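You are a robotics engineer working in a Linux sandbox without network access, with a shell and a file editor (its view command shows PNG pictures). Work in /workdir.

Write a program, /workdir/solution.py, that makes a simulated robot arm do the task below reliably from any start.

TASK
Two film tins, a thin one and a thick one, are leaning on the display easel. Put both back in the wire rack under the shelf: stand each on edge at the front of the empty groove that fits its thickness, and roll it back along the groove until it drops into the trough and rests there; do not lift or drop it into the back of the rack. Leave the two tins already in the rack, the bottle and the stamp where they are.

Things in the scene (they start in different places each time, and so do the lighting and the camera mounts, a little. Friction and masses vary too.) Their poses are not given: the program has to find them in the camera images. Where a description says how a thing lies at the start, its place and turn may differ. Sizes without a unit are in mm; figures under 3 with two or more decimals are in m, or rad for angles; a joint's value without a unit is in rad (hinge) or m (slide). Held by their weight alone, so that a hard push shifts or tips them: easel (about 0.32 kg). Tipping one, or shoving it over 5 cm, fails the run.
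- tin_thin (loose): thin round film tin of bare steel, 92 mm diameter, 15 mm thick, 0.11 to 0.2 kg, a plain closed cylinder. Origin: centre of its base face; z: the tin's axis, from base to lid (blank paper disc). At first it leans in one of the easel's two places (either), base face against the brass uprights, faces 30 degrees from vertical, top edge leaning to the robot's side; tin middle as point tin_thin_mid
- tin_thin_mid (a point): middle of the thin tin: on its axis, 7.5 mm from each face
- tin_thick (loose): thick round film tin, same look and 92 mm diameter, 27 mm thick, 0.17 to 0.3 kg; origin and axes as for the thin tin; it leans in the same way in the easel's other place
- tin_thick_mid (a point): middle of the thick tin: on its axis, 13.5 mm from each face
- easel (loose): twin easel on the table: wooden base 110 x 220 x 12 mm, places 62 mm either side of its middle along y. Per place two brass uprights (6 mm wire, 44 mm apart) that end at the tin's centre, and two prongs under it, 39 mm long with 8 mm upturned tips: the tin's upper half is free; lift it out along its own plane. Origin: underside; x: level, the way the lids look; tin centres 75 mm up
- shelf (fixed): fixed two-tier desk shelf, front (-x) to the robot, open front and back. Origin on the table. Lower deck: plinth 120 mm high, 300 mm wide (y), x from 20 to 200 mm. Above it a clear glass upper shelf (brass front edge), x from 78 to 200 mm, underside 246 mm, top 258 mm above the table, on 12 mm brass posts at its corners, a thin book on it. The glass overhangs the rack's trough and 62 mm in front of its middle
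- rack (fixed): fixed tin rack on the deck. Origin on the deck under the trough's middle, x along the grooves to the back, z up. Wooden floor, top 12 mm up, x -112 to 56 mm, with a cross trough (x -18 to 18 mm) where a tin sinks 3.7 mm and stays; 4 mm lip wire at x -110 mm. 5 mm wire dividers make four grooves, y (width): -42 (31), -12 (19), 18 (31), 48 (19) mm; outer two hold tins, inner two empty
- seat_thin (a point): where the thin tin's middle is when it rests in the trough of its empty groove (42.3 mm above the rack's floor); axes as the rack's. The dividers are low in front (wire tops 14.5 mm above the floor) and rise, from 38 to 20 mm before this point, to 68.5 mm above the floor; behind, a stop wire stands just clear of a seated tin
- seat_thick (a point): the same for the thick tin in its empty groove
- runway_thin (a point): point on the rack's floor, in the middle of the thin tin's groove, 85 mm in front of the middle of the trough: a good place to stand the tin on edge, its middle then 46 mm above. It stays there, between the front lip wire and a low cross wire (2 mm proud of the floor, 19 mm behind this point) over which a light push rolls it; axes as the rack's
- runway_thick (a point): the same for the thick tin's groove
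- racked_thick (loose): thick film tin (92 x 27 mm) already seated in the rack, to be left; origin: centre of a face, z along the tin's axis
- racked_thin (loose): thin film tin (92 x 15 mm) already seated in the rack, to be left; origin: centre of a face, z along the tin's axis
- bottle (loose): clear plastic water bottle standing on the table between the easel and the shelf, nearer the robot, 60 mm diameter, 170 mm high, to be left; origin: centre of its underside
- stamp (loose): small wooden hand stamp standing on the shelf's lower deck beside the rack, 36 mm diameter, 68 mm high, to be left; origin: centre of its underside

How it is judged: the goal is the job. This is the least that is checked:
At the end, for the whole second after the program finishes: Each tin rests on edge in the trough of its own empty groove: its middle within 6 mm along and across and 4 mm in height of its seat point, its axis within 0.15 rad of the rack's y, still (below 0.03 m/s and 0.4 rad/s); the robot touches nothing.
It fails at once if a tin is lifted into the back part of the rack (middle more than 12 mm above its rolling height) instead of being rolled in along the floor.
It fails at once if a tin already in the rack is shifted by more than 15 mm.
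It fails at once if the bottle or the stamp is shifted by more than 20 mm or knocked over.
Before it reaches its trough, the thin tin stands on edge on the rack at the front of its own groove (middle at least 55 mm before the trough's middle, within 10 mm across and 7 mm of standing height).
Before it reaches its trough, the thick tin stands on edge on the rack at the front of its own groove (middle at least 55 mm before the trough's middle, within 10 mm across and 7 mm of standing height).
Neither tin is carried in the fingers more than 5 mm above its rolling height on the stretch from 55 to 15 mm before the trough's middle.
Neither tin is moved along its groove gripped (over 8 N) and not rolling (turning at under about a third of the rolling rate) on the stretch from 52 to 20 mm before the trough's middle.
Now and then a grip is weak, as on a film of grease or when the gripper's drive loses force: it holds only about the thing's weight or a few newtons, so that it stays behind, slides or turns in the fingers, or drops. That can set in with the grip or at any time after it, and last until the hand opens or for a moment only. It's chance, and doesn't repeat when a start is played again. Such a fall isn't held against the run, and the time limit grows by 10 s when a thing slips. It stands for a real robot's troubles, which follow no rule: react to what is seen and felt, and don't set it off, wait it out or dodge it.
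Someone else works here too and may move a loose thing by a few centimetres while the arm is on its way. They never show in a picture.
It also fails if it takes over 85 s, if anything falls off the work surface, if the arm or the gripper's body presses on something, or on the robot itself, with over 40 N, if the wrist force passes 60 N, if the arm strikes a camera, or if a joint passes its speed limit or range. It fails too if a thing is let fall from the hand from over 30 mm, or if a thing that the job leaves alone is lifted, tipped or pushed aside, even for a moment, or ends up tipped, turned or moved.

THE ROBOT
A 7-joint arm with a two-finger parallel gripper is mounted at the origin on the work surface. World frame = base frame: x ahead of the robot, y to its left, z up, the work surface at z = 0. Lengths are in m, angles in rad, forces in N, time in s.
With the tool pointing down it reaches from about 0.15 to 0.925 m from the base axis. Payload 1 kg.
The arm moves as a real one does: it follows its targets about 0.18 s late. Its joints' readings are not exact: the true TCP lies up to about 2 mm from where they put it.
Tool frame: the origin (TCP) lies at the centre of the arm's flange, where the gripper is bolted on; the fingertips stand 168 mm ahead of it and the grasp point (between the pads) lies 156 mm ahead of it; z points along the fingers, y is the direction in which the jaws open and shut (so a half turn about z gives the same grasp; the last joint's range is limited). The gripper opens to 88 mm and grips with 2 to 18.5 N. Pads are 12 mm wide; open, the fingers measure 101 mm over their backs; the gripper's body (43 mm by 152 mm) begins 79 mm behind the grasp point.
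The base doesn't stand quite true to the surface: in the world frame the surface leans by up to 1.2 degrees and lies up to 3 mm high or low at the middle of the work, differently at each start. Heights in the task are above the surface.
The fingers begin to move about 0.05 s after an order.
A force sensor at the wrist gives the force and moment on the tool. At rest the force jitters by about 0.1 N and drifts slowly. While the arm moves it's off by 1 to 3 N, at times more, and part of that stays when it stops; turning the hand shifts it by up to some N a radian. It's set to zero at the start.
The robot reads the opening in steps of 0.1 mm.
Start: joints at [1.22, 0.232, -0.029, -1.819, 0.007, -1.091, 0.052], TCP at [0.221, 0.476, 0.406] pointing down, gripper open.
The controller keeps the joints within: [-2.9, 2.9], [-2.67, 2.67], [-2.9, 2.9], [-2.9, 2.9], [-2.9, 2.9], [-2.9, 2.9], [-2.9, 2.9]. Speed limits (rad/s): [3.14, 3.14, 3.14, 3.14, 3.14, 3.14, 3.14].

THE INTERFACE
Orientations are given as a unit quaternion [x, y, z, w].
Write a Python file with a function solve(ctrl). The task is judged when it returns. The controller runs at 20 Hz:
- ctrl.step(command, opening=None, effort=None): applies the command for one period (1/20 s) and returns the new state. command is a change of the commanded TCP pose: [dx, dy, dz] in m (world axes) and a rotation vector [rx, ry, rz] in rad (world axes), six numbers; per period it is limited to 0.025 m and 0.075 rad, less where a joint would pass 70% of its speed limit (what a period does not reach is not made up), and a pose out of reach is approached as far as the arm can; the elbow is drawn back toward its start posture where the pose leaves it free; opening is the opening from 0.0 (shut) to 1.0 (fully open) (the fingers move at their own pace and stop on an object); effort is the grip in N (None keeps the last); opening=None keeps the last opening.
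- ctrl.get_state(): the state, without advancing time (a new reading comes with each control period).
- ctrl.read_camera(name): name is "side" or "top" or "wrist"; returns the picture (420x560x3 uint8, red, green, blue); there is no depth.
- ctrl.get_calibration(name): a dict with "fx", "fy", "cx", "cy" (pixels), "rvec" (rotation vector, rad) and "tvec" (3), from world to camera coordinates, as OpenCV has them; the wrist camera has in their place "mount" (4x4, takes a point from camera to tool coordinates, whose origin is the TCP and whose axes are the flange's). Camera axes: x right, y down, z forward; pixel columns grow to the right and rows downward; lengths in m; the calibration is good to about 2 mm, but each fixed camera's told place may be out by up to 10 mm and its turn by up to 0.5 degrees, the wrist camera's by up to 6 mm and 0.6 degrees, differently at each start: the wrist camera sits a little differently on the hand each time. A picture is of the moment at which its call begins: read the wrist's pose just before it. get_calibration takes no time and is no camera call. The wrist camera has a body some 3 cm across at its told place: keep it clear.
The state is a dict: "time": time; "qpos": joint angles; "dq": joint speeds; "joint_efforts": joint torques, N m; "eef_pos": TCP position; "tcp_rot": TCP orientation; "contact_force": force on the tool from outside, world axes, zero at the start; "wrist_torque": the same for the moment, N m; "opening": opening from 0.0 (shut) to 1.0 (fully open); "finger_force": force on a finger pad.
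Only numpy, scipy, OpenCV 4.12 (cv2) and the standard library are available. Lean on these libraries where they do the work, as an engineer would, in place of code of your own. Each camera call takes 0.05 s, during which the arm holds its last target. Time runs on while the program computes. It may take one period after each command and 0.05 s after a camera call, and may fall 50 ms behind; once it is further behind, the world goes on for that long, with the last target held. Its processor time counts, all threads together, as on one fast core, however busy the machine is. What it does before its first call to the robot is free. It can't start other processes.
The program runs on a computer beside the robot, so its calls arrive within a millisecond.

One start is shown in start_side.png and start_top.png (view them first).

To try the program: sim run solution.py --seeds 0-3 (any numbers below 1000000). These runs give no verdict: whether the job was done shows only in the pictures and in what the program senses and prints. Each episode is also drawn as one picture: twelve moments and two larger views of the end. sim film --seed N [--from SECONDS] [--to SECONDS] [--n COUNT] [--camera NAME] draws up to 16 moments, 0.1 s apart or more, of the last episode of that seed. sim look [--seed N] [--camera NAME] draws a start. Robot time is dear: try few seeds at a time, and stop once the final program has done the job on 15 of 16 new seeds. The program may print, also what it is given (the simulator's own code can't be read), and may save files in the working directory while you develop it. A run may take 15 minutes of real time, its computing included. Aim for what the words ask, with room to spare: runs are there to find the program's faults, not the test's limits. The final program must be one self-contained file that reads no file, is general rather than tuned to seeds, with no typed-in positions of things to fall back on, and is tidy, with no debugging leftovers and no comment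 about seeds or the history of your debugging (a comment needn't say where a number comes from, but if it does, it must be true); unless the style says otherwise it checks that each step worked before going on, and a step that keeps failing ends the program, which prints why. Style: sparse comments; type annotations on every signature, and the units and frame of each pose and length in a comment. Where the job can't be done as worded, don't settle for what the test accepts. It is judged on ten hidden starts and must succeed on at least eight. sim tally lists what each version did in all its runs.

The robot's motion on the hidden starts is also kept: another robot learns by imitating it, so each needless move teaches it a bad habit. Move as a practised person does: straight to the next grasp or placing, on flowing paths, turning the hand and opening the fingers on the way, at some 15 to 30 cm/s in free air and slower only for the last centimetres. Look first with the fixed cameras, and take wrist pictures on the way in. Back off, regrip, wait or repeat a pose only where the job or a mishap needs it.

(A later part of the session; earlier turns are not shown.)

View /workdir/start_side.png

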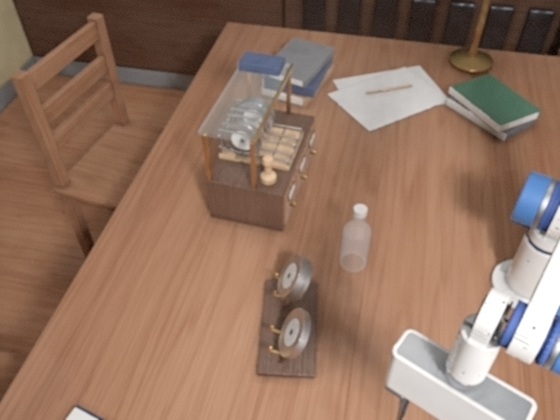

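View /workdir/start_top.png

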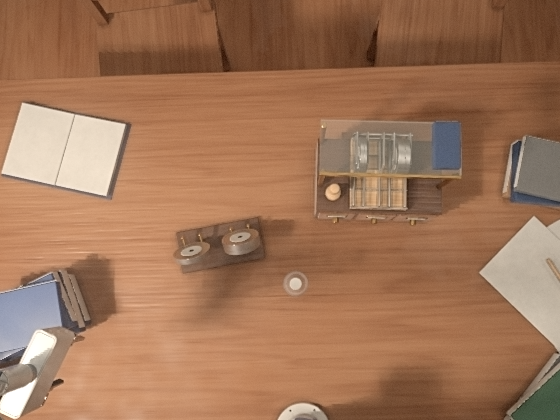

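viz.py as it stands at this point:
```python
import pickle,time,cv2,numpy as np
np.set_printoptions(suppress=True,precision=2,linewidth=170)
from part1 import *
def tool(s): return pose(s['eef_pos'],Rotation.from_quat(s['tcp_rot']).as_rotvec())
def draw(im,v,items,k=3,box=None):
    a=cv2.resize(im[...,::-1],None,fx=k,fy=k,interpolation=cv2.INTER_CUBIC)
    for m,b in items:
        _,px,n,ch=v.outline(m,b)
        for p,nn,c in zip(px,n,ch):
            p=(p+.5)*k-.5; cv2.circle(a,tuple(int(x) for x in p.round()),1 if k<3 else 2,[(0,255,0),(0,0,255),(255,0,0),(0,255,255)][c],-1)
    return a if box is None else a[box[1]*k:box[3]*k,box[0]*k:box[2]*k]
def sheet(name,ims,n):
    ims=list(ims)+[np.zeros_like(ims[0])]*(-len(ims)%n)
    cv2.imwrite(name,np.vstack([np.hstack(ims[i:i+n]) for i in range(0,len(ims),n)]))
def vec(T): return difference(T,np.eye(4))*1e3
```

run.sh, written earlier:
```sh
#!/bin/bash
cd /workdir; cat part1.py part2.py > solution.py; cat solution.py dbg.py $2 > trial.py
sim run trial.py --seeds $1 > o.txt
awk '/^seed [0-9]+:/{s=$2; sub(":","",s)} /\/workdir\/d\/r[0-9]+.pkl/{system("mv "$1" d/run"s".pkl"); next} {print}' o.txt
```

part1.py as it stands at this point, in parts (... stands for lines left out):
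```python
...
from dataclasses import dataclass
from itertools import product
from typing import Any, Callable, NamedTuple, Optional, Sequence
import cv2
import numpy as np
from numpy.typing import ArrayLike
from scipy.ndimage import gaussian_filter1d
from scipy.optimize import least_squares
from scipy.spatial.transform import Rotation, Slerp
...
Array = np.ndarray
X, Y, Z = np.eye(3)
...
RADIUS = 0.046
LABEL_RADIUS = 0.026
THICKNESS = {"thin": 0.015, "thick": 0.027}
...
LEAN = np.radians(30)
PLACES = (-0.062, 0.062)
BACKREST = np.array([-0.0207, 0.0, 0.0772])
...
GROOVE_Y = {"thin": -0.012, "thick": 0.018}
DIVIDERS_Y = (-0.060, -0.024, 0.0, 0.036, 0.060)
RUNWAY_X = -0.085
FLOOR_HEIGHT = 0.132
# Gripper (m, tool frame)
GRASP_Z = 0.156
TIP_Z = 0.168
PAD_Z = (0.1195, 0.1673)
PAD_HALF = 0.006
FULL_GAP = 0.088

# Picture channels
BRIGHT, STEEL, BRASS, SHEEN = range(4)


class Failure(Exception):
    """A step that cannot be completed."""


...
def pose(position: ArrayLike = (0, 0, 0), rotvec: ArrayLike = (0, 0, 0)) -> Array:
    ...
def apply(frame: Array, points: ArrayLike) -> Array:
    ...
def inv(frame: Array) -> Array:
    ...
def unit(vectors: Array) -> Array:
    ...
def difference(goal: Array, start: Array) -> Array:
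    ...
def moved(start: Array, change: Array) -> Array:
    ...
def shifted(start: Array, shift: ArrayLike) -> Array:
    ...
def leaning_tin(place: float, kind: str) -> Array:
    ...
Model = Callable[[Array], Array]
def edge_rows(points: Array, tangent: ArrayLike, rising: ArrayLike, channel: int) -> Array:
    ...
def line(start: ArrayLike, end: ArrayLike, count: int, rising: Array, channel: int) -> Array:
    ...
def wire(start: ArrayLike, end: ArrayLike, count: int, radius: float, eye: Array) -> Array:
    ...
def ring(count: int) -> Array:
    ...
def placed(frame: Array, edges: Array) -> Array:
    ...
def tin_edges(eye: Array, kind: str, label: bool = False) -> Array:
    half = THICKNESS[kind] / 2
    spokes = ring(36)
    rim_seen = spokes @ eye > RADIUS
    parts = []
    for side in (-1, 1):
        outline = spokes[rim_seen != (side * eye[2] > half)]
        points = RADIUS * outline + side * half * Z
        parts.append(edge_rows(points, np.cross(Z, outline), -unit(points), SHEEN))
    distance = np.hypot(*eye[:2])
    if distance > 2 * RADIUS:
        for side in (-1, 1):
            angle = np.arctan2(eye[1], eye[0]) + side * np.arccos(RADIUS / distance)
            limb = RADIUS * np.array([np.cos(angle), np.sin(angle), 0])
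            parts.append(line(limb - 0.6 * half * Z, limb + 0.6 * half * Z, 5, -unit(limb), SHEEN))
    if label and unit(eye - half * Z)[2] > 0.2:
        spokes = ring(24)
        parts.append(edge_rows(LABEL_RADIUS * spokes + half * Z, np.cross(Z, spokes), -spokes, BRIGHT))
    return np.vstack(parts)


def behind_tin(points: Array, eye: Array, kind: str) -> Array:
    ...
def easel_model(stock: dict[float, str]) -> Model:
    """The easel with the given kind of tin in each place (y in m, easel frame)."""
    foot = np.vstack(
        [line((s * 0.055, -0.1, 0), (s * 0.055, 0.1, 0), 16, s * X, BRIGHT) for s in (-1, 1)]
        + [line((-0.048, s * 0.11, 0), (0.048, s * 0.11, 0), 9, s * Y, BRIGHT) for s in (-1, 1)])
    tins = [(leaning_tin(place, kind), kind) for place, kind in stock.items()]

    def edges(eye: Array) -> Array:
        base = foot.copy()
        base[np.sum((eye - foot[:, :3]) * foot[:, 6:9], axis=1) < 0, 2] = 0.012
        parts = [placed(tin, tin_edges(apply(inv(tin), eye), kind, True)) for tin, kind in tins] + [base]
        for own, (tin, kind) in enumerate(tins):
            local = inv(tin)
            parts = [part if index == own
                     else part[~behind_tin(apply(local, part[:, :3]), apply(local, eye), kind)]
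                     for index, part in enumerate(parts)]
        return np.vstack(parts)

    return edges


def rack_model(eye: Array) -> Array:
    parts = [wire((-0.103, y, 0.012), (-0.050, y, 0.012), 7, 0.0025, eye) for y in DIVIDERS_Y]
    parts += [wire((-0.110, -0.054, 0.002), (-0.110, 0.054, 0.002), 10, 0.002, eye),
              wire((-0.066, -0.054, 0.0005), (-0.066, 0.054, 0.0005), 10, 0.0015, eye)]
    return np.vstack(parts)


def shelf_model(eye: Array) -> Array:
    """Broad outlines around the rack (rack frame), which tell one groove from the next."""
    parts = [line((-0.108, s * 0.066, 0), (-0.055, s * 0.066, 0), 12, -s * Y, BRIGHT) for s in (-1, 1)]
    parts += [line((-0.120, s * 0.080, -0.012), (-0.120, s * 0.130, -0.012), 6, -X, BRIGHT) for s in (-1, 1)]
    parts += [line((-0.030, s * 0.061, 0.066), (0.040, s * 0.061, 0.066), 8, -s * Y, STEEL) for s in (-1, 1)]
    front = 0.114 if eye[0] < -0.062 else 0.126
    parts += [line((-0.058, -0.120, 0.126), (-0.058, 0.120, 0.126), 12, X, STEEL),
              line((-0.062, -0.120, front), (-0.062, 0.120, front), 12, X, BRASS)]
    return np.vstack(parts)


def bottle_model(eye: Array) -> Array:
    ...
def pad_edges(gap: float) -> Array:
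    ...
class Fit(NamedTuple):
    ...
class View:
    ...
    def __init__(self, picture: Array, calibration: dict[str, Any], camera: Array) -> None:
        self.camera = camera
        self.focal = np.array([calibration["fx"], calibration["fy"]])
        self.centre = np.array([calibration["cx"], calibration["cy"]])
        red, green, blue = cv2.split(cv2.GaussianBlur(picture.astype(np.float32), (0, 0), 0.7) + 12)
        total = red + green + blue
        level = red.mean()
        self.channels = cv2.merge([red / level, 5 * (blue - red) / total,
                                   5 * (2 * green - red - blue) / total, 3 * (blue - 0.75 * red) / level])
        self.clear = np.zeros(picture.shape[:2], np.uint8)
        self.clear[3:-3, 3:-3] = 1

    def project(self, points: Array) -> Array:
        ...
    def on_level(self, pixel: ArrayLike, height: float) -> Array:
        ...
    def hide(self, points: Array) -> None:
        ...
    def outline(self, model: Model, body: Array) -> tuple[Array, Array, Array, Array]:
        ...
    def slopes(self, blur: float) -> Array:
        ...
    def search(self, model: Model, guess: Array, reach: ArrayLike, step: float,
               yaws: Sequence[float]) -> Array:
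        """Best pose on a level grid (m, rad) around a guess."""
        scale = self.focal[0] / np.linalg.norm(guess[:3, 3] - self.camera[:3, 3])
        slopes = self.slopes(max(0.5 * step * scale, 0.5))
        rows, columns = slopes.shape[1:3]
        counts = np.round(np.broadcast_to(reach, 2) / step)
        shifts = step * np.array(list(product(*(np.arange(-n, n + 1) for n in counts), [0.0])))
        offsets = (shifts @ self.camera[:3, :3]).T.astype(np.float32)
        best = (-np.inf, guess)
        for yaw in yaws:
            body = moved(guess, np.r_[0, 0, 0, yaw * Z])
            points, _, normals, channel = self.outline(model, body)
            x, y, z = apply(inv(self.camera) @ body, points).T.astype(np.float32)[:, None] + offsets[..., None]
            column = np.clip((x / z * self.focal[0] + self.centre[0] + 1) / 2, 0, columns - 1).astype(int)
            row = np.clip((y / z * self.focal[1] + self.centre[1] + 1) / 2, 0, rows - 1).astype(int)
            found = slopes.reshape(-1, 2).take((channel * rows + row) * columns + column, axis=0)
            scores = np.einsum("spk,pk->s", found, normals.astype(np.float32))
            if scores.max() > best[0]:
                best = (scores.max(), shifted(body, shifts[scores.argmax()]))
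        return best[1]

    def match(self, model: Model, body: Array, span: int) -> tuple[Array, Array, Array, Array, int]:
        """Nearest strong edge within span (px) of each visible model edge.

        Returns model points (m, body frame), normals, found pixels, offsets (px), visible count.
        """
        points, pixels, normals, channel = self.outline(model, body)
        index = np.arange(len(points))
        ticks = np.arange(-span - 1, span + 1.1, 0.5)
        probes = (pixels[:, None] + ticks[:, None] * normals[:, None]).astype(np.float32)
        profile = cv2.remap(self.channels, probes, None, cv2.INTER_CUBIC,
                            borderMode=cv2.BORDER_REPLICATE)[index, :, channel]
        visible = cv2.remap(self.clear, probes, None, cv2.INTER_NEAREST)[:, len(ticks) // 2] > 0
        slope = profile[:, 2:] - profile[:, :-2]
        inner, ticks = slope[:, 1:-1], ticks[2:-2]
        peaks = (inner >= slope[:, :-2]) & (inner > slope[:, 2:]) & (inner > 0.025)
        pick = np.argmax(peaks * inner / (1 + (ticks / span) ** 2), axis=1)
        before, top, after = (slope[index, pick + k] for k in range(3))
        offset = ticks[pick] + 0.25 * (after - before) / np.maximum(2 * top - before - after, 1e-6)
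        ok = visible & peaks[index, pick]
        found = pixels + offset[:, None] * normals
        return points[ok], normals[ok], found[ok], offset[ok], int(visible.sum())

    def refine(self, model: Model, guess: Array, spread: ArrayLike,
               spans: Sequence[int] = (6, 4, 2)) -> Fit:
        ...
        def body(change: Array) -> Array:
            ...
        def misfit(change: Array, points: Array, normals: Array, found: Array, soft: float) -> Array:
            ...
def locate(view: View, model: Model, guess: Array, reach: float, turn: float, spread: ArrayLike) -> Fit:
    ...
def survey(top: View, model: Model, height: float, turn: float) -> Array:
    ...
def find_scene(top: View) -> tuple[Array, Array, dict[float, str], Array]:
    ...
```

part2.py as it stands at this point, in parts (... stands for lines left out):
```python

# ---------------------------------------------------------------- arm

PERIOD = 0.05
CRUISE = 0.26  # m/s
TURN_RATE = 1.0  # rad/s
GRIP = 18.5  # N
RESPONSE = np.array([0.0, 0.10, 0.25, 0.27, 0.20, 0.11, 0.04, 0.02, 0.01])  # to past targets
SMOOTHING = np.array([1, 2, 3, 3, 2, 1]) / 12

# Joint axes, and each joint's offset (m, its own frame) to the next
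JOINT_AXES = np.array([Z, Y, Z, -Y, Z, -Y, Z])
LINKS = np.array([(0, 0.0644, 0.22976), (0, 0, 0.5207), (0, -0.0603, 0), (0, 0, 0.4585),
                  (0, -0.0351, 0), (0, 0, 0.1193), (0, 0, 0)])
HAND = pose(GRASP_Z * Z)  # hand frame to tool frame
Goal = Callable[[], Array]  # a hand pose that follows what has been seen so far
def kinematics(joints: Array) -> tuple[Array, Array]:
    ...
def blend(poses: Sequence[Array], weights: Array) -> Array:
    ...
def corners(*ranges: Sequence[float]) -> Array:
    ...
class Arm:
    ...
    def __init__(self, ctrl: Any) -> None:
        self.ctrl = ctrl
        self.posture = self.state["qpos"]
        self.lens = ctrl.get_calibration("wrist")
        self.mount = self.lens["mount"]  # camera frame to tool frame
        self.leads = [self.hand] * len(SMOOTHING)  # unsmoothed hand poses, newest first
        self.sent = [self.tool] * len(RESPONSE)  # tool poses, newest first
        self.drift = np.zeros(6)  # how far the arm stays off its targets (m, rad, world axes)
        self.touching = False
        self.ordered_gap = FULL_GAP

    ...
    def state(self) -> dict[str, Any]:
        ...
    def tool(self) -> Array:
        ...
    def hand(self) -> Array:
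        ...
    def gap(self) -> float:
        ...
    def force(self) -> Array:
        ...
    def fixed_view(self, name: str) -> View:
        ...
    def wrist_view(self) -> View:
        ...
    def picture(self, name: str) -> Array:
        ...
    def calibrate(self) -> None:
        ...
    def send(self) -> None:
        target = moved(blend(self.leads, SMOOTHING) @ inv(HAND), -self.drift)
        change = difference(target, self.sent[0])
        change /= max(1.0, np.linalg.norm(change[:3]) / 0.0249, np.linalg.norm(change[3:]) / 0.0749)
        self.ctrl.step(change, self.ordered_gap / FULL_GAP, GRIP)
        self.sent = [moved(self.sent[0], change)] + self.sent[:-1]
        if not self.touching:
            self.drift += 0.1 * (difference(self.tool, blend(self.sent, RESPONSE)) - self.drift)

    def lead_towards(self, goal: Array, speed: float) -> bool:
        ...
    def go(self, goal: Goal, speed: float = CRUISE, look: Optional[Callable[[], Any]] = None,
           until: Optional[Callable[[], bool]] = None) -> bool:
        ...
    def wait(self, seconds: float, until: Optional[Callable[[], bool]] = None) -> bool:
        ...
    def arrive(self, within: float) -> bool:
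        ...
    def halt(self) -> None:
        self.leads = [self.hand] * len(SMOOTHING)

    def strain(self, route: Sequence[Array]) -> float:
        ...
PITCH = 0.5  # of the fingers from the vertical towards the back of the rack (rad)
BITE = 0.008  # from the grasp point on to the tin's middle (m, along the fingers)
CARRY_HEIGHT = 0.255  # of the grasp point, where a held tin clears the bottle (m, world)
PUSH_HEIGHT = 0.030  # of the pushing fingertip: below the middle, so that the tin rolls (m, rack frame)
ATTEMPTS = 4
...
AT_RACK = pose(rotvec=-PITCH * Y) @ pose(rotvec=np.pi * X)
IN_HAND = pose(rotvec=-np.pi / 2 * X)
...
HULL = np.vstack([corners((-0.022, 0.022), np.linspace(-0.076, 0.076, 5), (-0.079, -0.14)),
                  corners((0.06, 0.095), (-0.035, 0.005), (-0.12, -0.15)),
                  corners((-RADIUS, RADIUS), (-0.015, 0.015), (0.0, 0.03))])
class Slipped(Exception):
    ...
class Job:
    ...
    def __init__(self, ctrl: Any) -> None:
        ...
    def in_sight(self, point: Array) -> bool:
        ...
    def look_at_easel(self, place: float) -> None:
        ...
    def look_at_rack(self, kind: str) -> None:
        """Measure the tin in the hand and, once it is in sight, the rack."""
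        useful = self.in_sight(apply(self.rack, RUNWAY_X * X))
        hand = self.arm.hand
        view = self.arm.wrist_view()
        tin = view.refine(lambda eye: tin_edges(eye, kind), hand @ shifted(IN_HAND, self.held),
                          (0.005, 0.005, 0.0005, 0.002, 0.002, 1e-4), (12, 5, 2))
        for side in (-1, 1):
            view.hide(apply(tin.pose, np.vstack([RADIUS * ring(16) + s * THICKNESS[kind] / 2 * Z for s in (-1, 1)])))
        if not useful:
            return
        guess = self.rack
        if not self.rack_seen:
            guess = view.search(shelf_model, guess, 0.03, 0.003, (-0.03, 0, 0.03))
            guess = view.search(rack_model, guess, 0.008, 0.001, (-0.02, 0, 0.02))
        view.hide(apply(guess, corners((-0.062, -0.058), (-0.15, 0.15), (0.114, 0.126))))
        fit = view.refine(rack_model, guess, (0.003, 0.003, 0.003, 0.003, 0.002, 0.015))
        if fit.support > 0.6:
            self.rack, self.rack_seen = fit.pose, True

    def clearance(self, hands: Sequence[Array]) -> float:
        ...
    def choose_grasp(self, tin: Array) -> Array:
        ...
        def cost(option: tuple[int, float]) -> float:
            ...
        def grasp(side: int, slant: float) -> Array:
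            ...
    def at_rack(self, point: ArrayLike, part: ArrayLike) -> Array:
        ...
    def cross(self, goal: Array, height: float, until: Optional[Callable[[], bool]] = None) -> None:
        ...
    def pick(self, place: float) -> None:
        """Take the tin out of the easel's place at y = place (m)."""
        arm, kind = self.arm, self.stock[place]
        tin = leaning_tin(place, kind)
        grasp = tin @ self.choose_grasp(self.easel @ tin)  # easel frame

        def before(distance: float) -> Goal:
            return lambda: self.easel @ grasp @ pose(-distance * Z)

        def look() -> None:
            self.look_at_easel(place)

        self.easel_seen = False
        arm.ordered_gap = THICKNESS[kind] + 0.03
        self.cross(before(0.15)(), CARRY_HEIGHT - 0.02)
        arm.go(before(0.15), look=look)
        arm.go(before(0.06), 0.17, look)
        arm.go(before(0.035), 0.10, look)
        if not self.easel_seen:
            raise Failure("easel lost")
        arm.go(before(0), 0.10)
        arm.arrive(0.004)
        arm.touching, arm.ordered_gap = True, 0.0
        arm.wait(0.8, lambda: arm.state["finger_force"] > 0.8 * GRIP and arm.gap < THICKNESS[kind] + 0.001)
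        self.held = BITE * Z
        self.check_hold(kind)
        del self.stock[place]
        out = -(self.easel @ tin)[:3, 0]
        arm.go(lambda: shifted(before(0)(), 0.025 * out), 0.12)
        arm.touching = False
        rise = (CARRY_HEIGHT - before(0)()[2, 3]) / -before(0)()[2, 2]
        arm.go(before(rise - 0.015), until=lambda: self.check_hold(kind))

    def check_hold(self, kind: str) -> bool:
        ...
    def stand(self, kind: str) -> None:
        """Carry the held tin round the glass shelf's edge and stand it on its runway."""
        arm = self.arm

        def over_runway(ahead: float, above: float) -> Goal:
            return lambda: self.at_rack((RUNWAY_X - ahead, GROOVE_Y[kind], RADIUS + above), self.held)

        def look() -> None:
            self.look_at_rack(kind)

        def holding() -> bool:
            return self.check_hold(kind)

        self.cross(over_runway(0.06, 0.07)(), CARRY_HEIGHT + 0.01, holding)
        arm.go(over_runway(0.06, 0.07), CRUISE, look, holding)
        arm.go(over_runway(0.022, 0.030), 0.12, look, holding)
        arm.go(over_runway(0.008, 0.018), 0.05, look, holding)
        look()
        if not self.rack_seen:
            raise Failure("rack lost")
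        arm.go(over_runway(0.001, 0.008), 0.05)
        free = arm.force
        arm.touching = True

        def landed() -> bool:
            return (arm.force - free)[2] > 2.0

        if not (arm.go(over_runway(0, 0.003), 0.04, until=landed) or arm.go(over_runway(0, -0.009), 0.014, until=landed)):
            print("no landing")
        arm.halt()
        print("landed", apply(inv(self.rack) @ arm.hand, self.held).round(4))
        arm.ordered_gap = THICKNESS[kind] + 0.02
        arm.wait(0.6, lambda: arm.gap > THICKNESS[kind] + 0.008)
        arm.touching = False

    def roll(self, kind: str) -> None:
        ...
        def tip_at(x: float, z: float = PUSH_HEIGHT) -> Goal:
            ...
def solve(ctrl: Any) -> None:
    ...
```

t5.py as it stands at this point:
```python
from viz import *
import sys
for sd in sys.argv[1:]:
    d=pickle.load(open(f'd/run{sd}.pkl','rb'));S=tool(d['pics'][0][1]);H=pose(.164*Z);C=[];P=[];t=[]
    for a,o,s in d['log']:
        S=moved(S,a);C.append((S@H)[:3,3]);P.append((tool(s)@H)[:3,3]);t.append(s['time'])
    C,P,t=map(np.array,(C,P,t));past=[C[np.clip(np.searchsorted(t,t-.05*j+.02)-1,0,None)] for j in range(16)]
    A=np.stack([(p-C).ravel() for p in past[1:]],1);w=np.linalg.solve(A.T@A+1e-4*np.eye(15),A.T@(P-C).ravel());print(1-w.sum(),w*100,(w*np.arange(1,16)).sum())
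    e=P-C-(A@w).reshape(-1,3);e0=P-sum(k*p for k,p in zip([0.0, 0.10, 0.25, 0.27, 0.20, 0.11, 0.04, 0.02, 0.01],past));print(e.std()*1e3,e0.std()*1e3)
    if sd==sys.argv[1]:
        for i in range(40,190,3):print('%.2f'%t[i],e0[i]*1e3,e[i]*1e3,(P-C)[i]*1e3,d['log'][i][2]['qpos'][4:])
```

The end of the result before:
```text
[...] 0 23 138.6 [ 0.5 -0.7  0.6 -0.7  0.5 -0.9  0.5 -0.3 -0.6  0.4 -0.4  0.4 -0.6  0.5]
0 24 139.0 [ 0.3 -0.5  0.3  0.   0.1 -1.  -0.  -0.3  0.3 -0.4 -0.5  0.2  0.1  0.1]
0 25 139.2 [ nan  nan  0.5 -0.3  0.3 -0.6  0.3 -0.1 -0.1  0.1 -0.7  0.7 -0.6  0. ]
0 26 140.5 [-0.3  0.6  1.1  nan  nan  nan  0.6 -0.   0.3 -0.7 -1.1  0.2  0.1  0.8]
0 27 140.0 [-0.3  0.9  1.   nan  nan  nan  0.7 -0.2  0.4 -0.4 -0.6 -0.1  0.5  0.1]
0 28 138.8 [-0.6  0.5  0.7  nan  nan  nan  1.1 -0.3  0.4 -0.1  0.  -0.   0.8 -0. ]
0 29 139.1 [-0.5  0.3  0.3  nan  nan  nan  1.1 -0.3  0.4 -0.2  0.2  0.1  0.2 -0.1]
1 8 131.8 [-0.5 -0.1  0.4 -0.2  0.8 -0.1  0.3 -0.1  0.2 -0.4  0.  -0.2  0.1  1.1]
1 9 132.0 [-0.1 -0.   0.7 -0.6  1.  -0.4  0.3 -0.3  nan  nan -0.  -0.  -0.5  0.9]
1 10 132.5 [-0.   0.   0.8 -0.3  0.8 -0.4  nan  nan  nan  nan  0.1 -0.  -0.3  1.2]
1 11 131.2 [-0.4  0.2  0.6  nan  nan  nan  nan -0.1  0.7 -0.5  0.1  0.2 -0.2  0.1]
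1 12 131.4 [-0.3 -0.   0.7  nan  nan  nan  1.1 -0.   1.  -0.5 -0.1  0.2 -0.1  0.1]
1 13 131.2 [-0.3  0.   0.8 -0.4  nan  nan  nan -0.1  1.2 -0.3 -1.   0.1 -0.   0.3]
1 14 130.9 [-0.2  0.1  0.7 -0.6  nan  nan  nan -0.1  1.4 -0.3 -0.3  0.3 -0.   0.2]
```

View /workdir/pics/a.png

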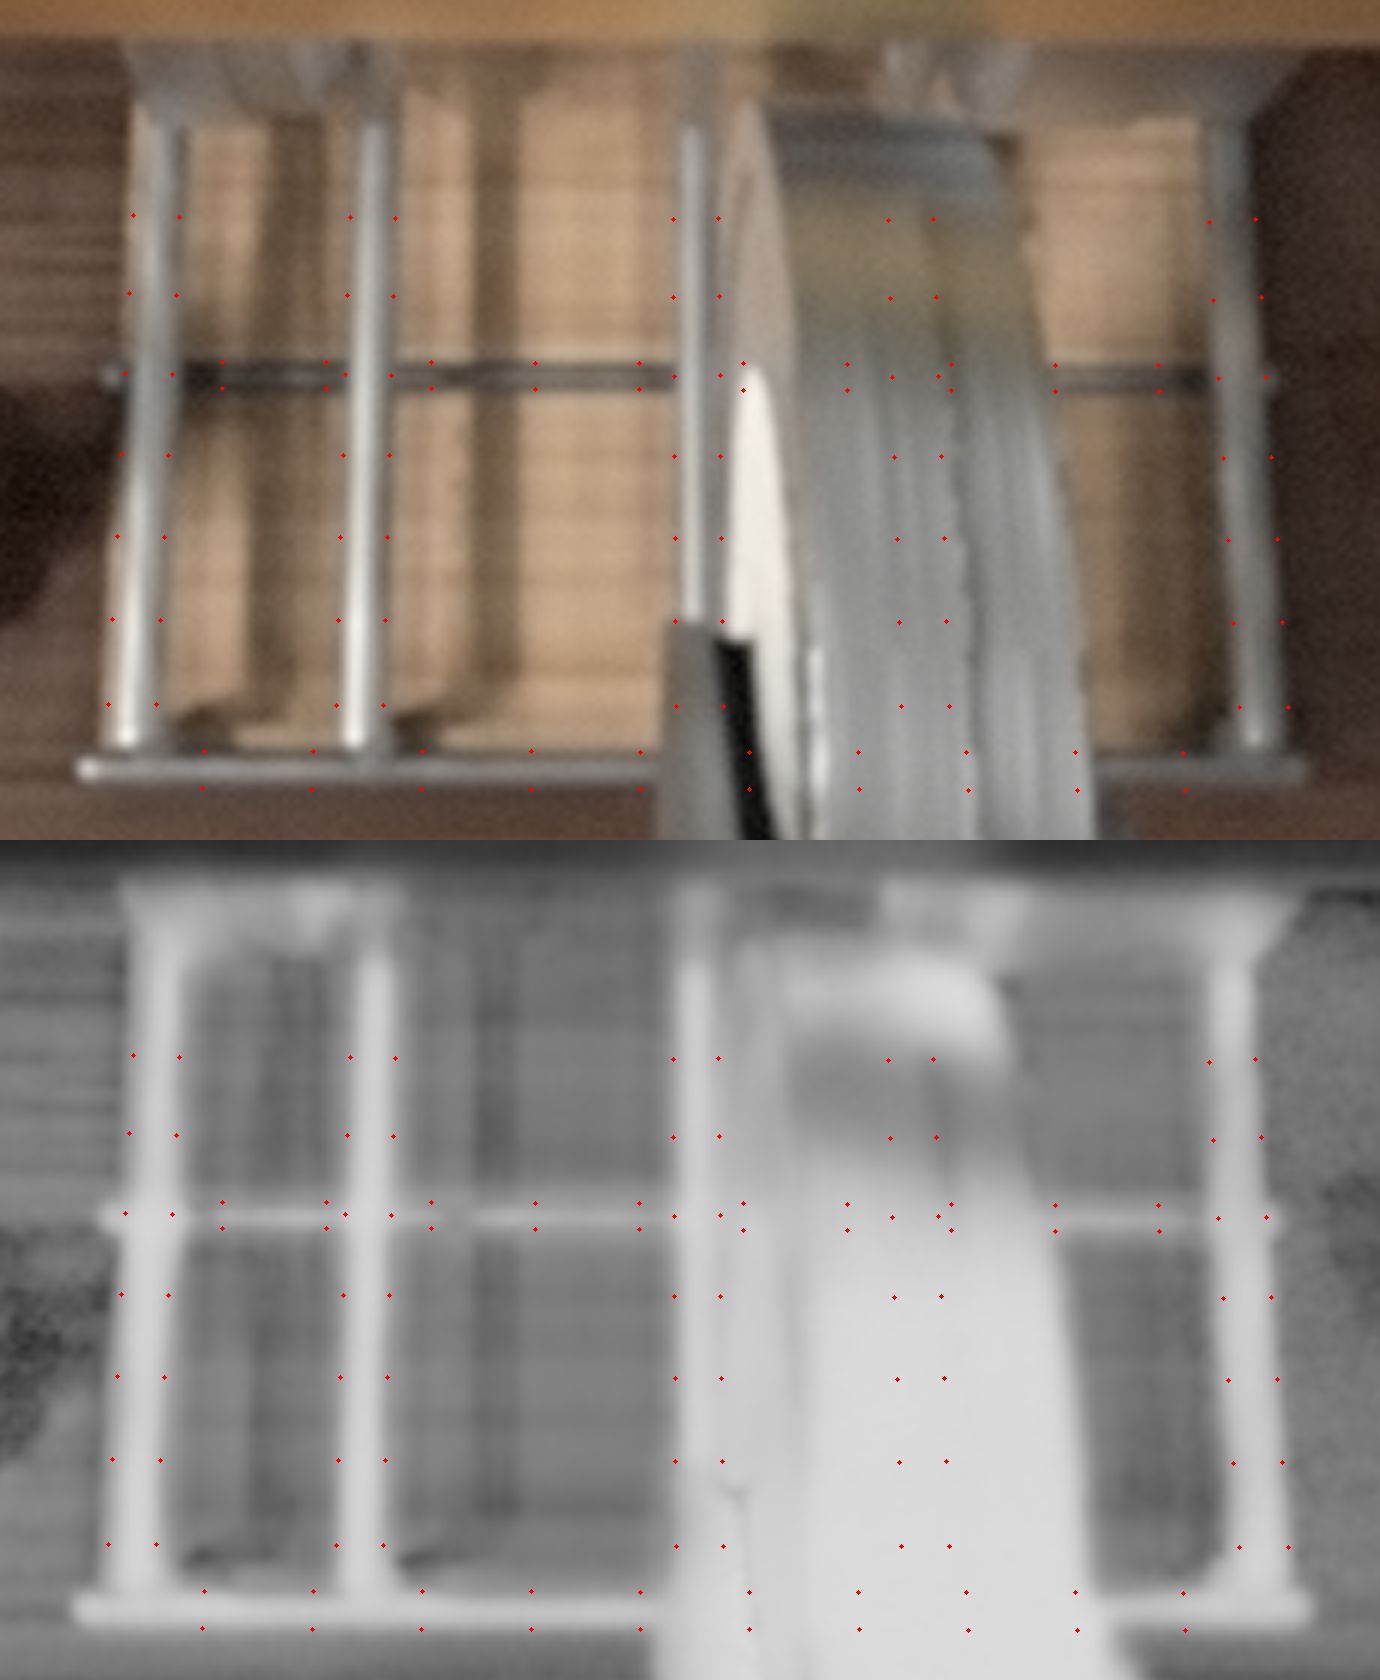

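```bash
cd /workdir; cat > ed.py <<'E'
class Ed:
    def __init__(s,f): s.f=f;s.s=open(f).read()
    def __call__(s,a,b):
        assert a in s.s,a
        s.s=s.s.replace(a,b);open(s.f,'w').write(s.s)
E
python3 - <<'E'
from ed import Ed
rep=Ed('part1.py')
rep("# Picture channels\nBRIGHT, STEEL, BRASS, SHEEN = range(4)","# Kinds of edge: a rise in brightness, greyness or yellowness, or any change onto something greyer\nBRIGHT, STEEL, BRASS, OUTLINE = range(4)")
rep("SHEEN","OUTLINE")
rep("""        level = red.mean()
        self.channels = cv2.merge([red / level, 5 * (blue - red) / total,
                                   5 * (2 * green - red - blue) / total, 3 * (blue - 0.75 * red) / level])""","""        self.channels = cv2.merge([red / red.mean(), 5 * (blue - red) / total,
                                   5 * (2 * green - red - blue) / total])""")
rep("""            x, y, z = apply(inv(self.camera) @ body""","""            channel[channel == OUTLINE] = STEEL
            x, y, z = apply(inv(self.camera) @ body""")
rep("""        profile = cv2.remap(self.channels, probes, None, cv2.INTER_CUBIC,
                            borderMode=cv2.BORDER_REPLICATE)[index, :, channel]""","""        profile = cv2.remap(self.channels, probes, None, cv2.INTER_CUBIC, borderMode=cv2.BORDER_REPLICATE)""")
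rep("""        slope = profile[:, 2:] - profile[:, :-2]
""","""        rise = profile[:, 2:] - profile[:, :-2]
        change = 0.6 * (np.abs(rise[..., BRIGHT]) + rise[..., STEEL])
        slope = np.dstack([rise, change])[index, :, channel]
""")
rep("16, s * X, BRIGHT","16, -s * X, OUTLINE");rep("9, s * Y, BRIGHT","9, -s * Y, OUTLINE");rep("axis=1) < 0, 2] = 0.012","axis=1) > 0, 2] = 0.012")
rep("spokes = ring(24)","spokes = ring(36)")
rep("def shelf_model",'''def deck_model(eye: Array) -> Array:
    """The deck's two ends (rack frame, but for the rack's unknown offset along y)."""
    return np.vstack([line((-0.115, s * 0.15, -0.012), (0.03, s * 0.15, -0.012), 25, s * Y, BRIGHT)
                      for s in (-1, 1)])


def shelf_model''')
rep("0.012), 7, 0.0025, eye","0.012), 7, 0.0022, eye")
rep=Ed('part2.py')
rep("[0.0, 0.10, 0.25, 0.27, 0.20, 0.11, 0.04, 0.02, 0.01]","[0.0, 0.09, 0.22, 0.25, 0.20, 0.12, 0.08, 0.03, 0.01]")
rep("""        if not self.touching:
            self.drift += 0.1 * (difference(self.tool, blend(self.sent, RESPONSE)) - self.drift)
""","""        error = difference(self.tool, blend(self.sent, RESPONSE)) - self.drift
        pace = np.abs(self.state["dq"]).max()
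        usual = np.repeat([0.003, 0.012], 3) * (1 + 2 * pace)
        self.drift += 0.3 * (error - np.clip(error, -usual, usual))
        if not self.touching:
            self.drift += 0.08 * error / (1 + (pace / 0.2) ** 2)
""")
rep("self.leads = [self.hand] * len(SMOOTHING)\n\n","self.leads = [moved(self.tool, self.drift) @ HAND] * len(SMOOTHING)\n\n")
rep("""        fit = view.refine(rack_model, guess, (0.003, 0.003, 0.003, 0.003, 0.002, 0.015))
""","""        deck = view.refine(deck_model, view.search(deck_model, guess, (0, 0.03), 0.002, [0]),
                           (1e-5, 0.005, 0.005, 1e-5, 1e-5, 0.01))
        if deck.support > 0.5:
            guess = shifted(guess, (deck.pose[2, 3] - guess[2, 3]) * Z)
        fit = view.refine(rack_model, guess, (0.003, 0.003, 0.0002, 0.002, 0.001, 0.015))
""")
rep("""        self.cross(before(0.15)(), CARRY_HEIGHT - 0.02)
        arm.go(before(0.15), look=look)
        arm.go(before(0.06), 0.17, look)
""","""        self.cross(over_lid(), CARRY_HEIGHT - 0.02)
        arm.go(over_lid, look=look)
        arm.go(before(0.07), 0.17, look)
""")
rep("""        def look() -> None:
            self.look_at_easel(place)
""","""        def over_lid() -> Array:
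            upright = moved(grasp, np.r_[0, 0, 0, 0.8 * LEAN * Y])
            return self.easel @ upright @ pose(-0.135 * Z)

        def look() -> None:
            self.look_at_easel(place)
""")
rep("over_runway(0, -0.009), 0.014","over_runway(0, -0.016), 0.018")
rep("""            raise Failure("easel lost")""","""            print("easel lost")""")
E
./run.sh 0-7; cat > sm.py <<'E'
from viz import *
import sys
for sd in sys.argv[1:]:
    d=pickle.load(open(f'd/run{sd}.pkl','rb'));L=[l[2] for l in d['log']];print('--',sd)
    for i,n,P,sup,E,cam in d['fits']:
        if 'easel' in n and i>1: print('   %.2f'%d['pics'][i][1]['time'],vec(P).round(1),'%.2f'%sup)
    for i in range(6,len(L)-4):
        if L[i]['finger_force']>12 and max(l['finger_force'] for l in L[i-5:i])<12 and L[i]['opening']>.1:
            R=tool(L[i])[:3,:3];print('  close %.2f Fy'%L[i]['time'],np.array([(L[j]['contact_force']-L[i-5]['contact_force'])@R[:,1] for j in range(i-2,i+3)]).round(1))
    print('  weak',[(round(s['time'],2),round(s['finger_force'],1)) for a,o,s in d['log'] if o==0 and s['opening']>.1 and 0.5<s['finger_force']<16][:14])
    print('  deck',[(round(f[2][2,3].item()*1e3,1),round(f[3],2)) for f in d['fits'] if 'deck' in f[1]][::2])
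E
python3 sm.py 0 1 2 3 4 5 6 7
```

```text
seed 0: ran (26.9 s, 0.3 s of it while the program computed)
  peaks (forces smoothed over 0.04 s; joint_speed as a share of its limit): {'wrist_N': 3.29, 'joint_speed': 0.45}
  printed:
    landed [-0.0811 -0.0137  0.0439]
    landed [-0.0816  0.0163  0.0416]
    [(0.4, 'pick', [0.062]), (5.75, 'stand', ['thin']), (9.55, 'roll', ['thin']), (12.75, 'pick', [-0.062]), (17.5, 'stand', ['thick']), (21.8, 'roll', ['thick'])]
seed 1: ran (25.62 s, 0.32 s of it while the program computed)
  peaks (forces smoothed over 0.04 s; joint_speed as a share of its limit): {'wrist_N': 2.68, 'joint_speed': 0.46}
  printed:
    landed [-0.0829  0.0186  0.0405]
    no landing
    landed [-0.0822 -0.0104  0.0371]
    [(0.42, 'pick', [0.062]), (4.47, 'stand', ['thick']), (8.77, 'roll', ['thick']), (11.92, 'pick', [-0.062]), (16.27, 'stand', ['thin']), (20.57, 'roll', ['thin'])]
seed 2: ran (26.56 s, 0.31 s of it while the program computed)
  peaks (forces smoothed over 0.04 s; joint_speed as a share of its limit): {'wrist_N': 4.09, 'joint_speed': 0.44}
  printed:
    landed [-0.0808  0.0159  0.048 ]
    landed [-0.0813 -0.0145  0.0391]
    [(0.41, 'pick', [0.062]), (6.01, 'stand', ['thick']), (9.61, 'roll', ['thick']), (12.86, 'pick', [-0.062]), (17.41, 'stand', ['thin']), (21.46, 'roll', ['thin'])]
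seed 3: ran (25.31 s, 0.31 s of it while the program computed)
  peaks (forces smoothed over 0.04 s; joint_speed as a share of its limit): {'wrist_N': 11.49, 'joint_speed': 0.61}
  printed:
    landed [-0.0882 -0.0095  0.0625]
    landed [-0.081   0.0191  0.0411]
    [(0.41, 'pick', [0.062]), (4.31, 'stand', ['thin']), (7.86, 'roll', ['thin']), (11.01, 'pick', [-0.062]), (15.91, 'stand', ['thick']), (19.66, 'roll', ['thick'])]
seed 4: ran (27.07 s, 0.27 s of it while the program computed)
  peaks (forces smoothed over 0.04 s; joint_speed as a share of its limit): {'wrist_N': 2.99, 'joint_speed': 0.41}
  printed:
    landed [-0.0821  0.0166  0.0455]
    landed [-0.0815 -0.014   0.0401]
    [(0.37, 'pick', [0.062]), (5.97, 'stand', ['thick']), (9.67, 'roll', ['thick']), (12.87, 'pick', [-0.062]), (17.72, 'stand', ['thin']), (22.02, 'roll', ['thin'])]
seed 5: ran (25.17 s, 0.33 s of it while the program computed)
  peaks (forces smoothed over 0.04 s; joint_speed as a share of its limit): {'wrist_N': 6.04, 'joint_speed': 0.47}
  printed:
    landed [-0.0836 -0.0117  0.0411]
    landed [-0.0814  0.0184  0.0436]
    [(0.42, 'pick', [0.062]), (4.62, 'stand', ['thin']), (8.82, 'roll', ['thin']), (11.93, 'pick', [-0.062]), (16.32, 'stand', ['thick']), (20.02, 'roll', ['thick'])]
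seed 6: ran (25.99 s, 0.34 s of it while the program computed)
  peaks (forces smoothed over 0.04 s; joint_speed as a share of its limit): {'wrist_N': 4.49, 'joint_speed': 0.44}
  printed:
    landed [-0.0809  0.0163  0.0465]
    landed [-0.0815 -0.0139  0.0438]
    [(0.44, 'pick', [0.062]), (5.89, 'stand', ['thick']), (9.49, 'roll', ['thick']), (12.74, 'pick', [-0.062]), (17.19, 'stand', ['thin']), (20.89, 'roll', ['thin'])]
seed 7: ran (24.5 s, 0.3 s of it while the program computed)
  peaks (forces smoothed over 0.04 s; joint_speed as a share of its limit): {'wrist_N': 7.97, 'joint_speed': 0.49}
  printed:
    landed [-0.0833 -0.0083  0.0573]
    landed [-0.0837  0.021   0.0589]
    [(0.4, 'pick', [0.062]), (4.4, 'stand', ['thin']), (8.0, 'roll', ['thin']), (11.2, 'pick', [-0.062]), (15.95, 'stand', ['thick']), (19.35, 'roll', ['thick'])]
seed 0 drawn, picture: /workdir/pics/film_41_0.png
seed 1 drawn, picture: /workdir/pics/film_41_1.png
seed 2 drawn, picture: /workdir/pics/film_41_2.png
seed 3 drawn, picture: /workdir/pics/film_41_3.png
seed 4 drawn, picture: /workdir/pics/film_41_4.png
seed 5 drawn, picture: /workdir/pics/film_41_5.png
seed 6 drawn, picture: /workdir/pics/film_41_6.png
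seed 7 drawn, picture: /workdir/pics/film_41_7.png
8 run
-- 0
   2.85 [ 510.2 -180.9   -1.6    2.    -0.6  119.6] 0.76
   2.85 [ 511.2 -180.4   -2.     1.9   -1.1  136.2] 0.70
   3.05 [ 510.2 -181.    -0.9    2.7   -0.6  124.5] 0.75
   3.35 [ 509.3 -181.2   -2.2    2.4    1.2  116.9] 0.73
   3.50 [ 509.6 -180.9   -2.8    3.1    0.9  117. ] 0.73
   3.80 [ 510.8 -179.9   -4.1    4.6   -1.9  120.1] 0.76
   14.70 [ 509.5 -180.4   -4.9    6.6   -1.5  115.4] 0.76
   14.70 [ 508.4 -180.3   -3.9    7.1   -1.5  129.4] 0.78
   15.00 [ 508.  -180.1   -3.3    8.2   -0.3  125.6] 0.68
   15.15 [ 508.2 -179.2   -3.2   13.7   -1.3  129.2] 0.67
   15.45 [ 508.7 -178.    -3.8   19.1   -1.7  130.4] 0.78
  close 4.95 Fy [-0.   1.8  0.6  0.9  1. ]
  close 16.70 Fy [-0.3  2.6  0.3  0.6  0.5]
  weak [(4.9, 0.8), (16.65, 1.0)]
  deck [(130.7, 0.36), (135.4, 0.48), (135.4, 0.78), (135.5, 0.81), (134.3, 0.44), (135.2, 0.9), (135.8, 0.88)]
-- 1
   1.42 [551.7 255.2   3.   -0.7   0.4 -98.1] 0.14
   1.42 [ 558.   241.8   -1.2    1.    -0.  -118.4] 0.56
   1.72 [ 561.2  240.    -9.5   -0.5    1.5 -107.6] 0.71
   1.87 [ 560.6  240.4   -9.7   -2.6    2.1 -108.9] 0.68
   2.17 [ 558.3  241.9   -7.9   -7.6    3.2 -110.7] 0.72
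   2.32 [ 559.2  241.6   -7.6   -9.6    4.7 -110.9] 0.65
   2.62 [ 560.4  241.1   -8.2  -11.9    2.7 -121.2] 0.73
   13.37 [ 556.2  245.4   -6.1  -11.8    3.7 -116. ] 0.81
   13.37 [ 555.9  245.7   -6.5  -11.8    2.5 -107.1] 0.79
   13.57 [ 556.2  245.    -6.6  -12.     4.9 -108.6] 0.79
   13.87 [ 557.4  242.7   -8.7  -11.8    6.5 -109.2] 0.84
   14.02 [ 558.4  241.6   -9.   -12.2    8.5 -107.8] 0.72
   14.32 [ 561.   238.4  -13.2  -12.6   10.7 -113. ] 0.83
  close 3.67 Fy [-0.5 -2.9 -1.8 -1.3 -1.5]
  close 15.42 Fy [-0.  -0.2 -0.3 -0.4 -0.3]
  weak [(3.62, 0.9)]
  deck [(132.5, 0.45), (129.7, 0.83), (129.0, 0.88), (129.4, 0.74), (129.9, 0.95), (128.9, 0.83), (128.9, 0.76)]
-- 2
   3.31 [ 539.3 -168.8   -6.1   -1.2   -2.2 -197.3] 0.20
   3.31 [ 532.2 -172.6   -2.7    0.3   -2.7 -188.8] 0.71
   3.61 [ 532.  -172.2   -3.7    1.5   -2.7 -188.4] 0.80
   3.76 [ 532.  -171.6   -4.3    3.4   -2.4 -187.9] 0.72
   4.06 [ 532.2 -171.2   -4.6    5.5    1.  -183.9] 0.73
   14.41 [ 531.8 -171.1   -4.7    6.2    0.3 -191.6] 0.77
   14.41 [ 531.9 -171.2   -4.4    6.3    0.5 -193.9] 0.78
   14.66 [ 531.4 -171.6   -3.8    6.6    0.1 -192.4] 0.85
   14.96 [ 531.3 -171.4   -4.5    7.1    1.3 -192.3] 0.75
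   15.11 [ 531.4 -171.    -4.7    9.2    1.  -191.8] 0.77
   15.41 [ 535.3 -165.7  -10.5   11.3   -3.8 -191.9] 0.71
  close 5.16 Fy [0.2 2.1 0.7 0.9 0.8]
  close 16.56 Fy [ 0.4  1.  -0.1  0.1  0. ]
  weak [(5.11, 0.7), (16.51, 0.7)]
  deck [(132.6, 0.79), (131.9, 0.67), (131.6, 0.71), (132.1, 0.62), (131.9, 0.59), (131.8, 0.6), (131.8, 0.81)]
-- 3
   1.31 [ 508.9  218.9   -1.9    0.2   -4.3 -111.4] 0.86
   1.31 [ 508.7  219.2   -1.5    0.2   -4.4 -112.6] 0.86
   1.61 [ 508.6  219.    -0.2    0.4   -8.8 -108.8] 0.84
   1.71 [ 509.   218.6   -1.3    1.5  -10.1 -111.5] 0.86
   2.01 [ 508.6  217.9   -1.2    1.8   -9.9 -112.3] 0.80
   2.16 [ 508.3  217.7   -1.4    2.3  -11.6 -114.2] 0.84
   2.46 [ 508.9  217.3   -2.6    0.6  -15.5 -111.4] 0.93
   12.11 [ 509.5  218.8   -8.3    1.2  -16.9 -144. ] 0.66
   12.11 [ 509.6  218.9   -8.2    0.4  -15.9 -147.5] 0.62
   12.41 [ 508.1  218.3   -7.4    1.4  -18.5 -108.1] 0.74
   12.61 [ 508.5  217.7   -7.5    1.8  -19.5 -103.1] 0.68
   12.91 [ 509.2  216.4   -7.8    1.2  -20.5 -102.7] 0.75
   13.06 [ 510.3  215.7   -9.3    0.5  -22.6 -104.1] 0.86
   13.36 [ 510.8  215.6   -8.1   -0.1  -24.2 -104.9] 0.86
  close 3.51 Fy [-0.3 -1.  -0.3 -0.1  0.1]
  close 15.06 Fy [-0.1 -1.4 -0.6 -0.9 -0.8]
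  weak []
  deck [(132.1, 0.74), (126.5, 0.69), (126.6, 0.76), (127.6, 0.6), (126.1, 0.58), (126.4, 0.88), (126.8, 0.85)]
-- 4
   3.37 [ 544.1 -261.     1.5    0.4   -0.6 -226.7] 0.13
   3.37 [ 552.  -261.9    0.3   -0.2   -0.4 -250.7] 0.68
   3.67 [ 552.2 -262.4    1.2   -0.4    1.9 -229.7] 0.75
   3.82 [ 553.4 -262.    -1.4    1.4    1.3 -227.6] 0.70
   4.12 [ 553.  -262.2   -0.5    2.4    9.3 -221.3] 0.66
   14.97 [ 551.1 -260.7   -0.7    4.     9.6 -220.9] 0.71
   14.97 [ 550.7 -260.7    0.1    3.9    9.3 -217.4] 0.74
   15.07 [ 550.2 -260.5    0.6    6.4   10.3 -217. ] 0.78
   15.37 [ 549.8 -260.4    0.9    6.3   11.3 -217.4] 0.70
   15.52 [ 550.1 -259.7    0.3    6.9   11.9 -214.3] 0.71
   15.82 [ 552.9 -257.4   -2.6    5.1   11.1 -225.9] 0.60
   15.82 [ 553.  -257.4   -2.6    5.4   10.9 -226.7] 0.60
  close 5.17 Fy [ 0.4  2.1  0.3  0.3 -0. ]
  close 16.92 Fy [ 0.2 -4.7 -0.1 -0.5 -0.7]
  weak [(5.12, 0.7), (16.87, 3.5)]
  deck [(129.0, 0.67), (130.3, 0.54), (132.2, 0.83), (132.4, 0.86), (128.6, 0.86), (131.6, 0.67), (131.6, 0.83)]
-- 5
   1.88 [ 568.5  189.6   -3.7    1.8   -2.6 -376.4] 0.73
   1.88 [ 568.7  189.2   -4.4    1.4   -2.4 -376.8] 0.75
   2.02 [ 567.7  189.1   -5.9    3.2   -2.2 -380.6] 0.76
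   2.33 [ 565.4  190.3   -0.     4.5   -1.2 -380.6] 0.79
   2.48 [ 565.3  190.3   -0.4    7.6   -0.2 -389.5] 0.81
   2.77 [ 565.8  190.9    0.3    8.7   -0.3 -383. ] 0.66
   12.97 [ 563.8  191.2    0.3    8.1   -1.3 -387.5] 0.73
   12.97 [ 562.1  194.1   -2.4    9.3   -0.3 -342. ] 0.65
   13.28 [ 564.2  192.2   -1.8    8.6   -3.2 -375.1] 0.82
   13.43 [ 564.4  191.8   -2.6    9.4   -2.  -371.1] 0.79
   13.72 [ 565.2  190.7   -4.     8.9   -1.9 -372. ] 0.80
   13.88 [ 566.1  189.3   -6.9    9.1   -1.2 -373.7] 0.69
   14.18 [ 567.3  189.8   -4.7    9.2   -1.3 -376.7] 0.78
  close 3.83 Fy [ 0.1 -0.5 -0.4 -0.3 -0.6]
  close 15.53 Fy [ 0.2 -1.6 -0.8 -0.6 -0.6]
  weak []
  deck [(132.0, 0.96), (129.5, 0.47), (133.8, 0.45), (131.8, 1.0), (124.6, 0.83), (125.0, 0.75)]
-- 6
   2.99 [ 489.5 -166.7    0.7    0.     1.5   13.3] 0.78
   2.99 [ 488.7 -166.9   -0.9   -0.     0.8   -5. ] 0.76
   3.19 [ 489.1 -166.7    0.7    0.1    1.9   13.7] 0.73
   3.49 [ 488.4 -167.2    1.1   -0.1    5.6   14.7] 0.70
   3.64 [ 488.6 -166.9   -0.     0.5    7.8   13.9] 0.73
   3.94 [ 488.9 -166.8   -0.6    0.4   14.1   17.5] 0.71
   14.19 [ 487.1 -167.    -1.4    1.6   15.    19.5] 0.76
   14.19 [ 487.1 -167.    -1.5    2.    15.    19.5] 0.79
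   14.34 [ 486.8 -166.8   -0.6    2.4   15.6   16.6] 0.78
   14.64 [ 486.8 -165.7   -0.8    4.9   16.2   16.3] 0.69
   14.79 [ 487.  -165.3   -0.9    7.4   16.4   17.3] 0.77
   15.09 [ 487.9 -164.    -1.3    9.1   16.5   11.7] 0.61
  close 5.09 Fy [0.2 2.3 0.8 1.1 1.1]
  close 16.39 Fy [0.  0.5 0.5 0.4 0.5]
  weak [(5.04, 0.7)]
  deck [(130.3, 0.6), (130.7, 0.71), (131.9, 0.86), (131.9, 0.8), (130.2, 0.54), (130.8, 0.74), (130.9, 0.67)]
-- 7
   1.30 [566.6 238.4   5.7   1.   -2.9 244.7] 0.83
   1.30 [575.4 228.5  -4.    1.5  -7.6 244.2] 0.67
   1.60 [570.7 235.8   0.2   1.7  -6.6 245.2] 0.74
   1.70 [572.1 229.8  -3.5   2.4 -14.1 245.1] 0.78
   2.00 [569.1 234.3   1.3   2.5 -17.7 241.8] 0.72
   2.20 [569.8 234.9  -0.4   4.4 -18.3 243. ] 0.79
   2.50 [570.4 235.5   0.4   5.6 -18.2 243.4] 0.68
   12.90 [566.2 237.2  -2.7   6.5 -19.4 243.1] 0.75
   12.90 [566.4 237.1  -2.3   4.9 -19.2 237.1] 0.76
   13.20 [566.8 235.8  -1.8   5.2 -18.5 243.2] 0.81
   13.50 [567.4 235.   -0.7   5.9 -16.9 243.9] 0.92
   13.65 [568.1 234.2  -1.5   7.  -16.8 244. ] 0.82
   13.95 [568.2 235.1  -0.5   5.9 -16.  244.8] 0.84
  close 3.55 Fy [-0.  -1.  -0.4 -0.5 -0.5]
  close 15.10 Fy [-0.2 -1.8 -0.1  0.4 -0. ]
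  weak [(15.05, 0.6)]
  deck [(128.5, 0.84), (127.8, 0.88), (128.5, 0.74), (128.7, 0.76), (128.9, 0.94), (128.2, 0.93), (128.7, 0.81)]
```

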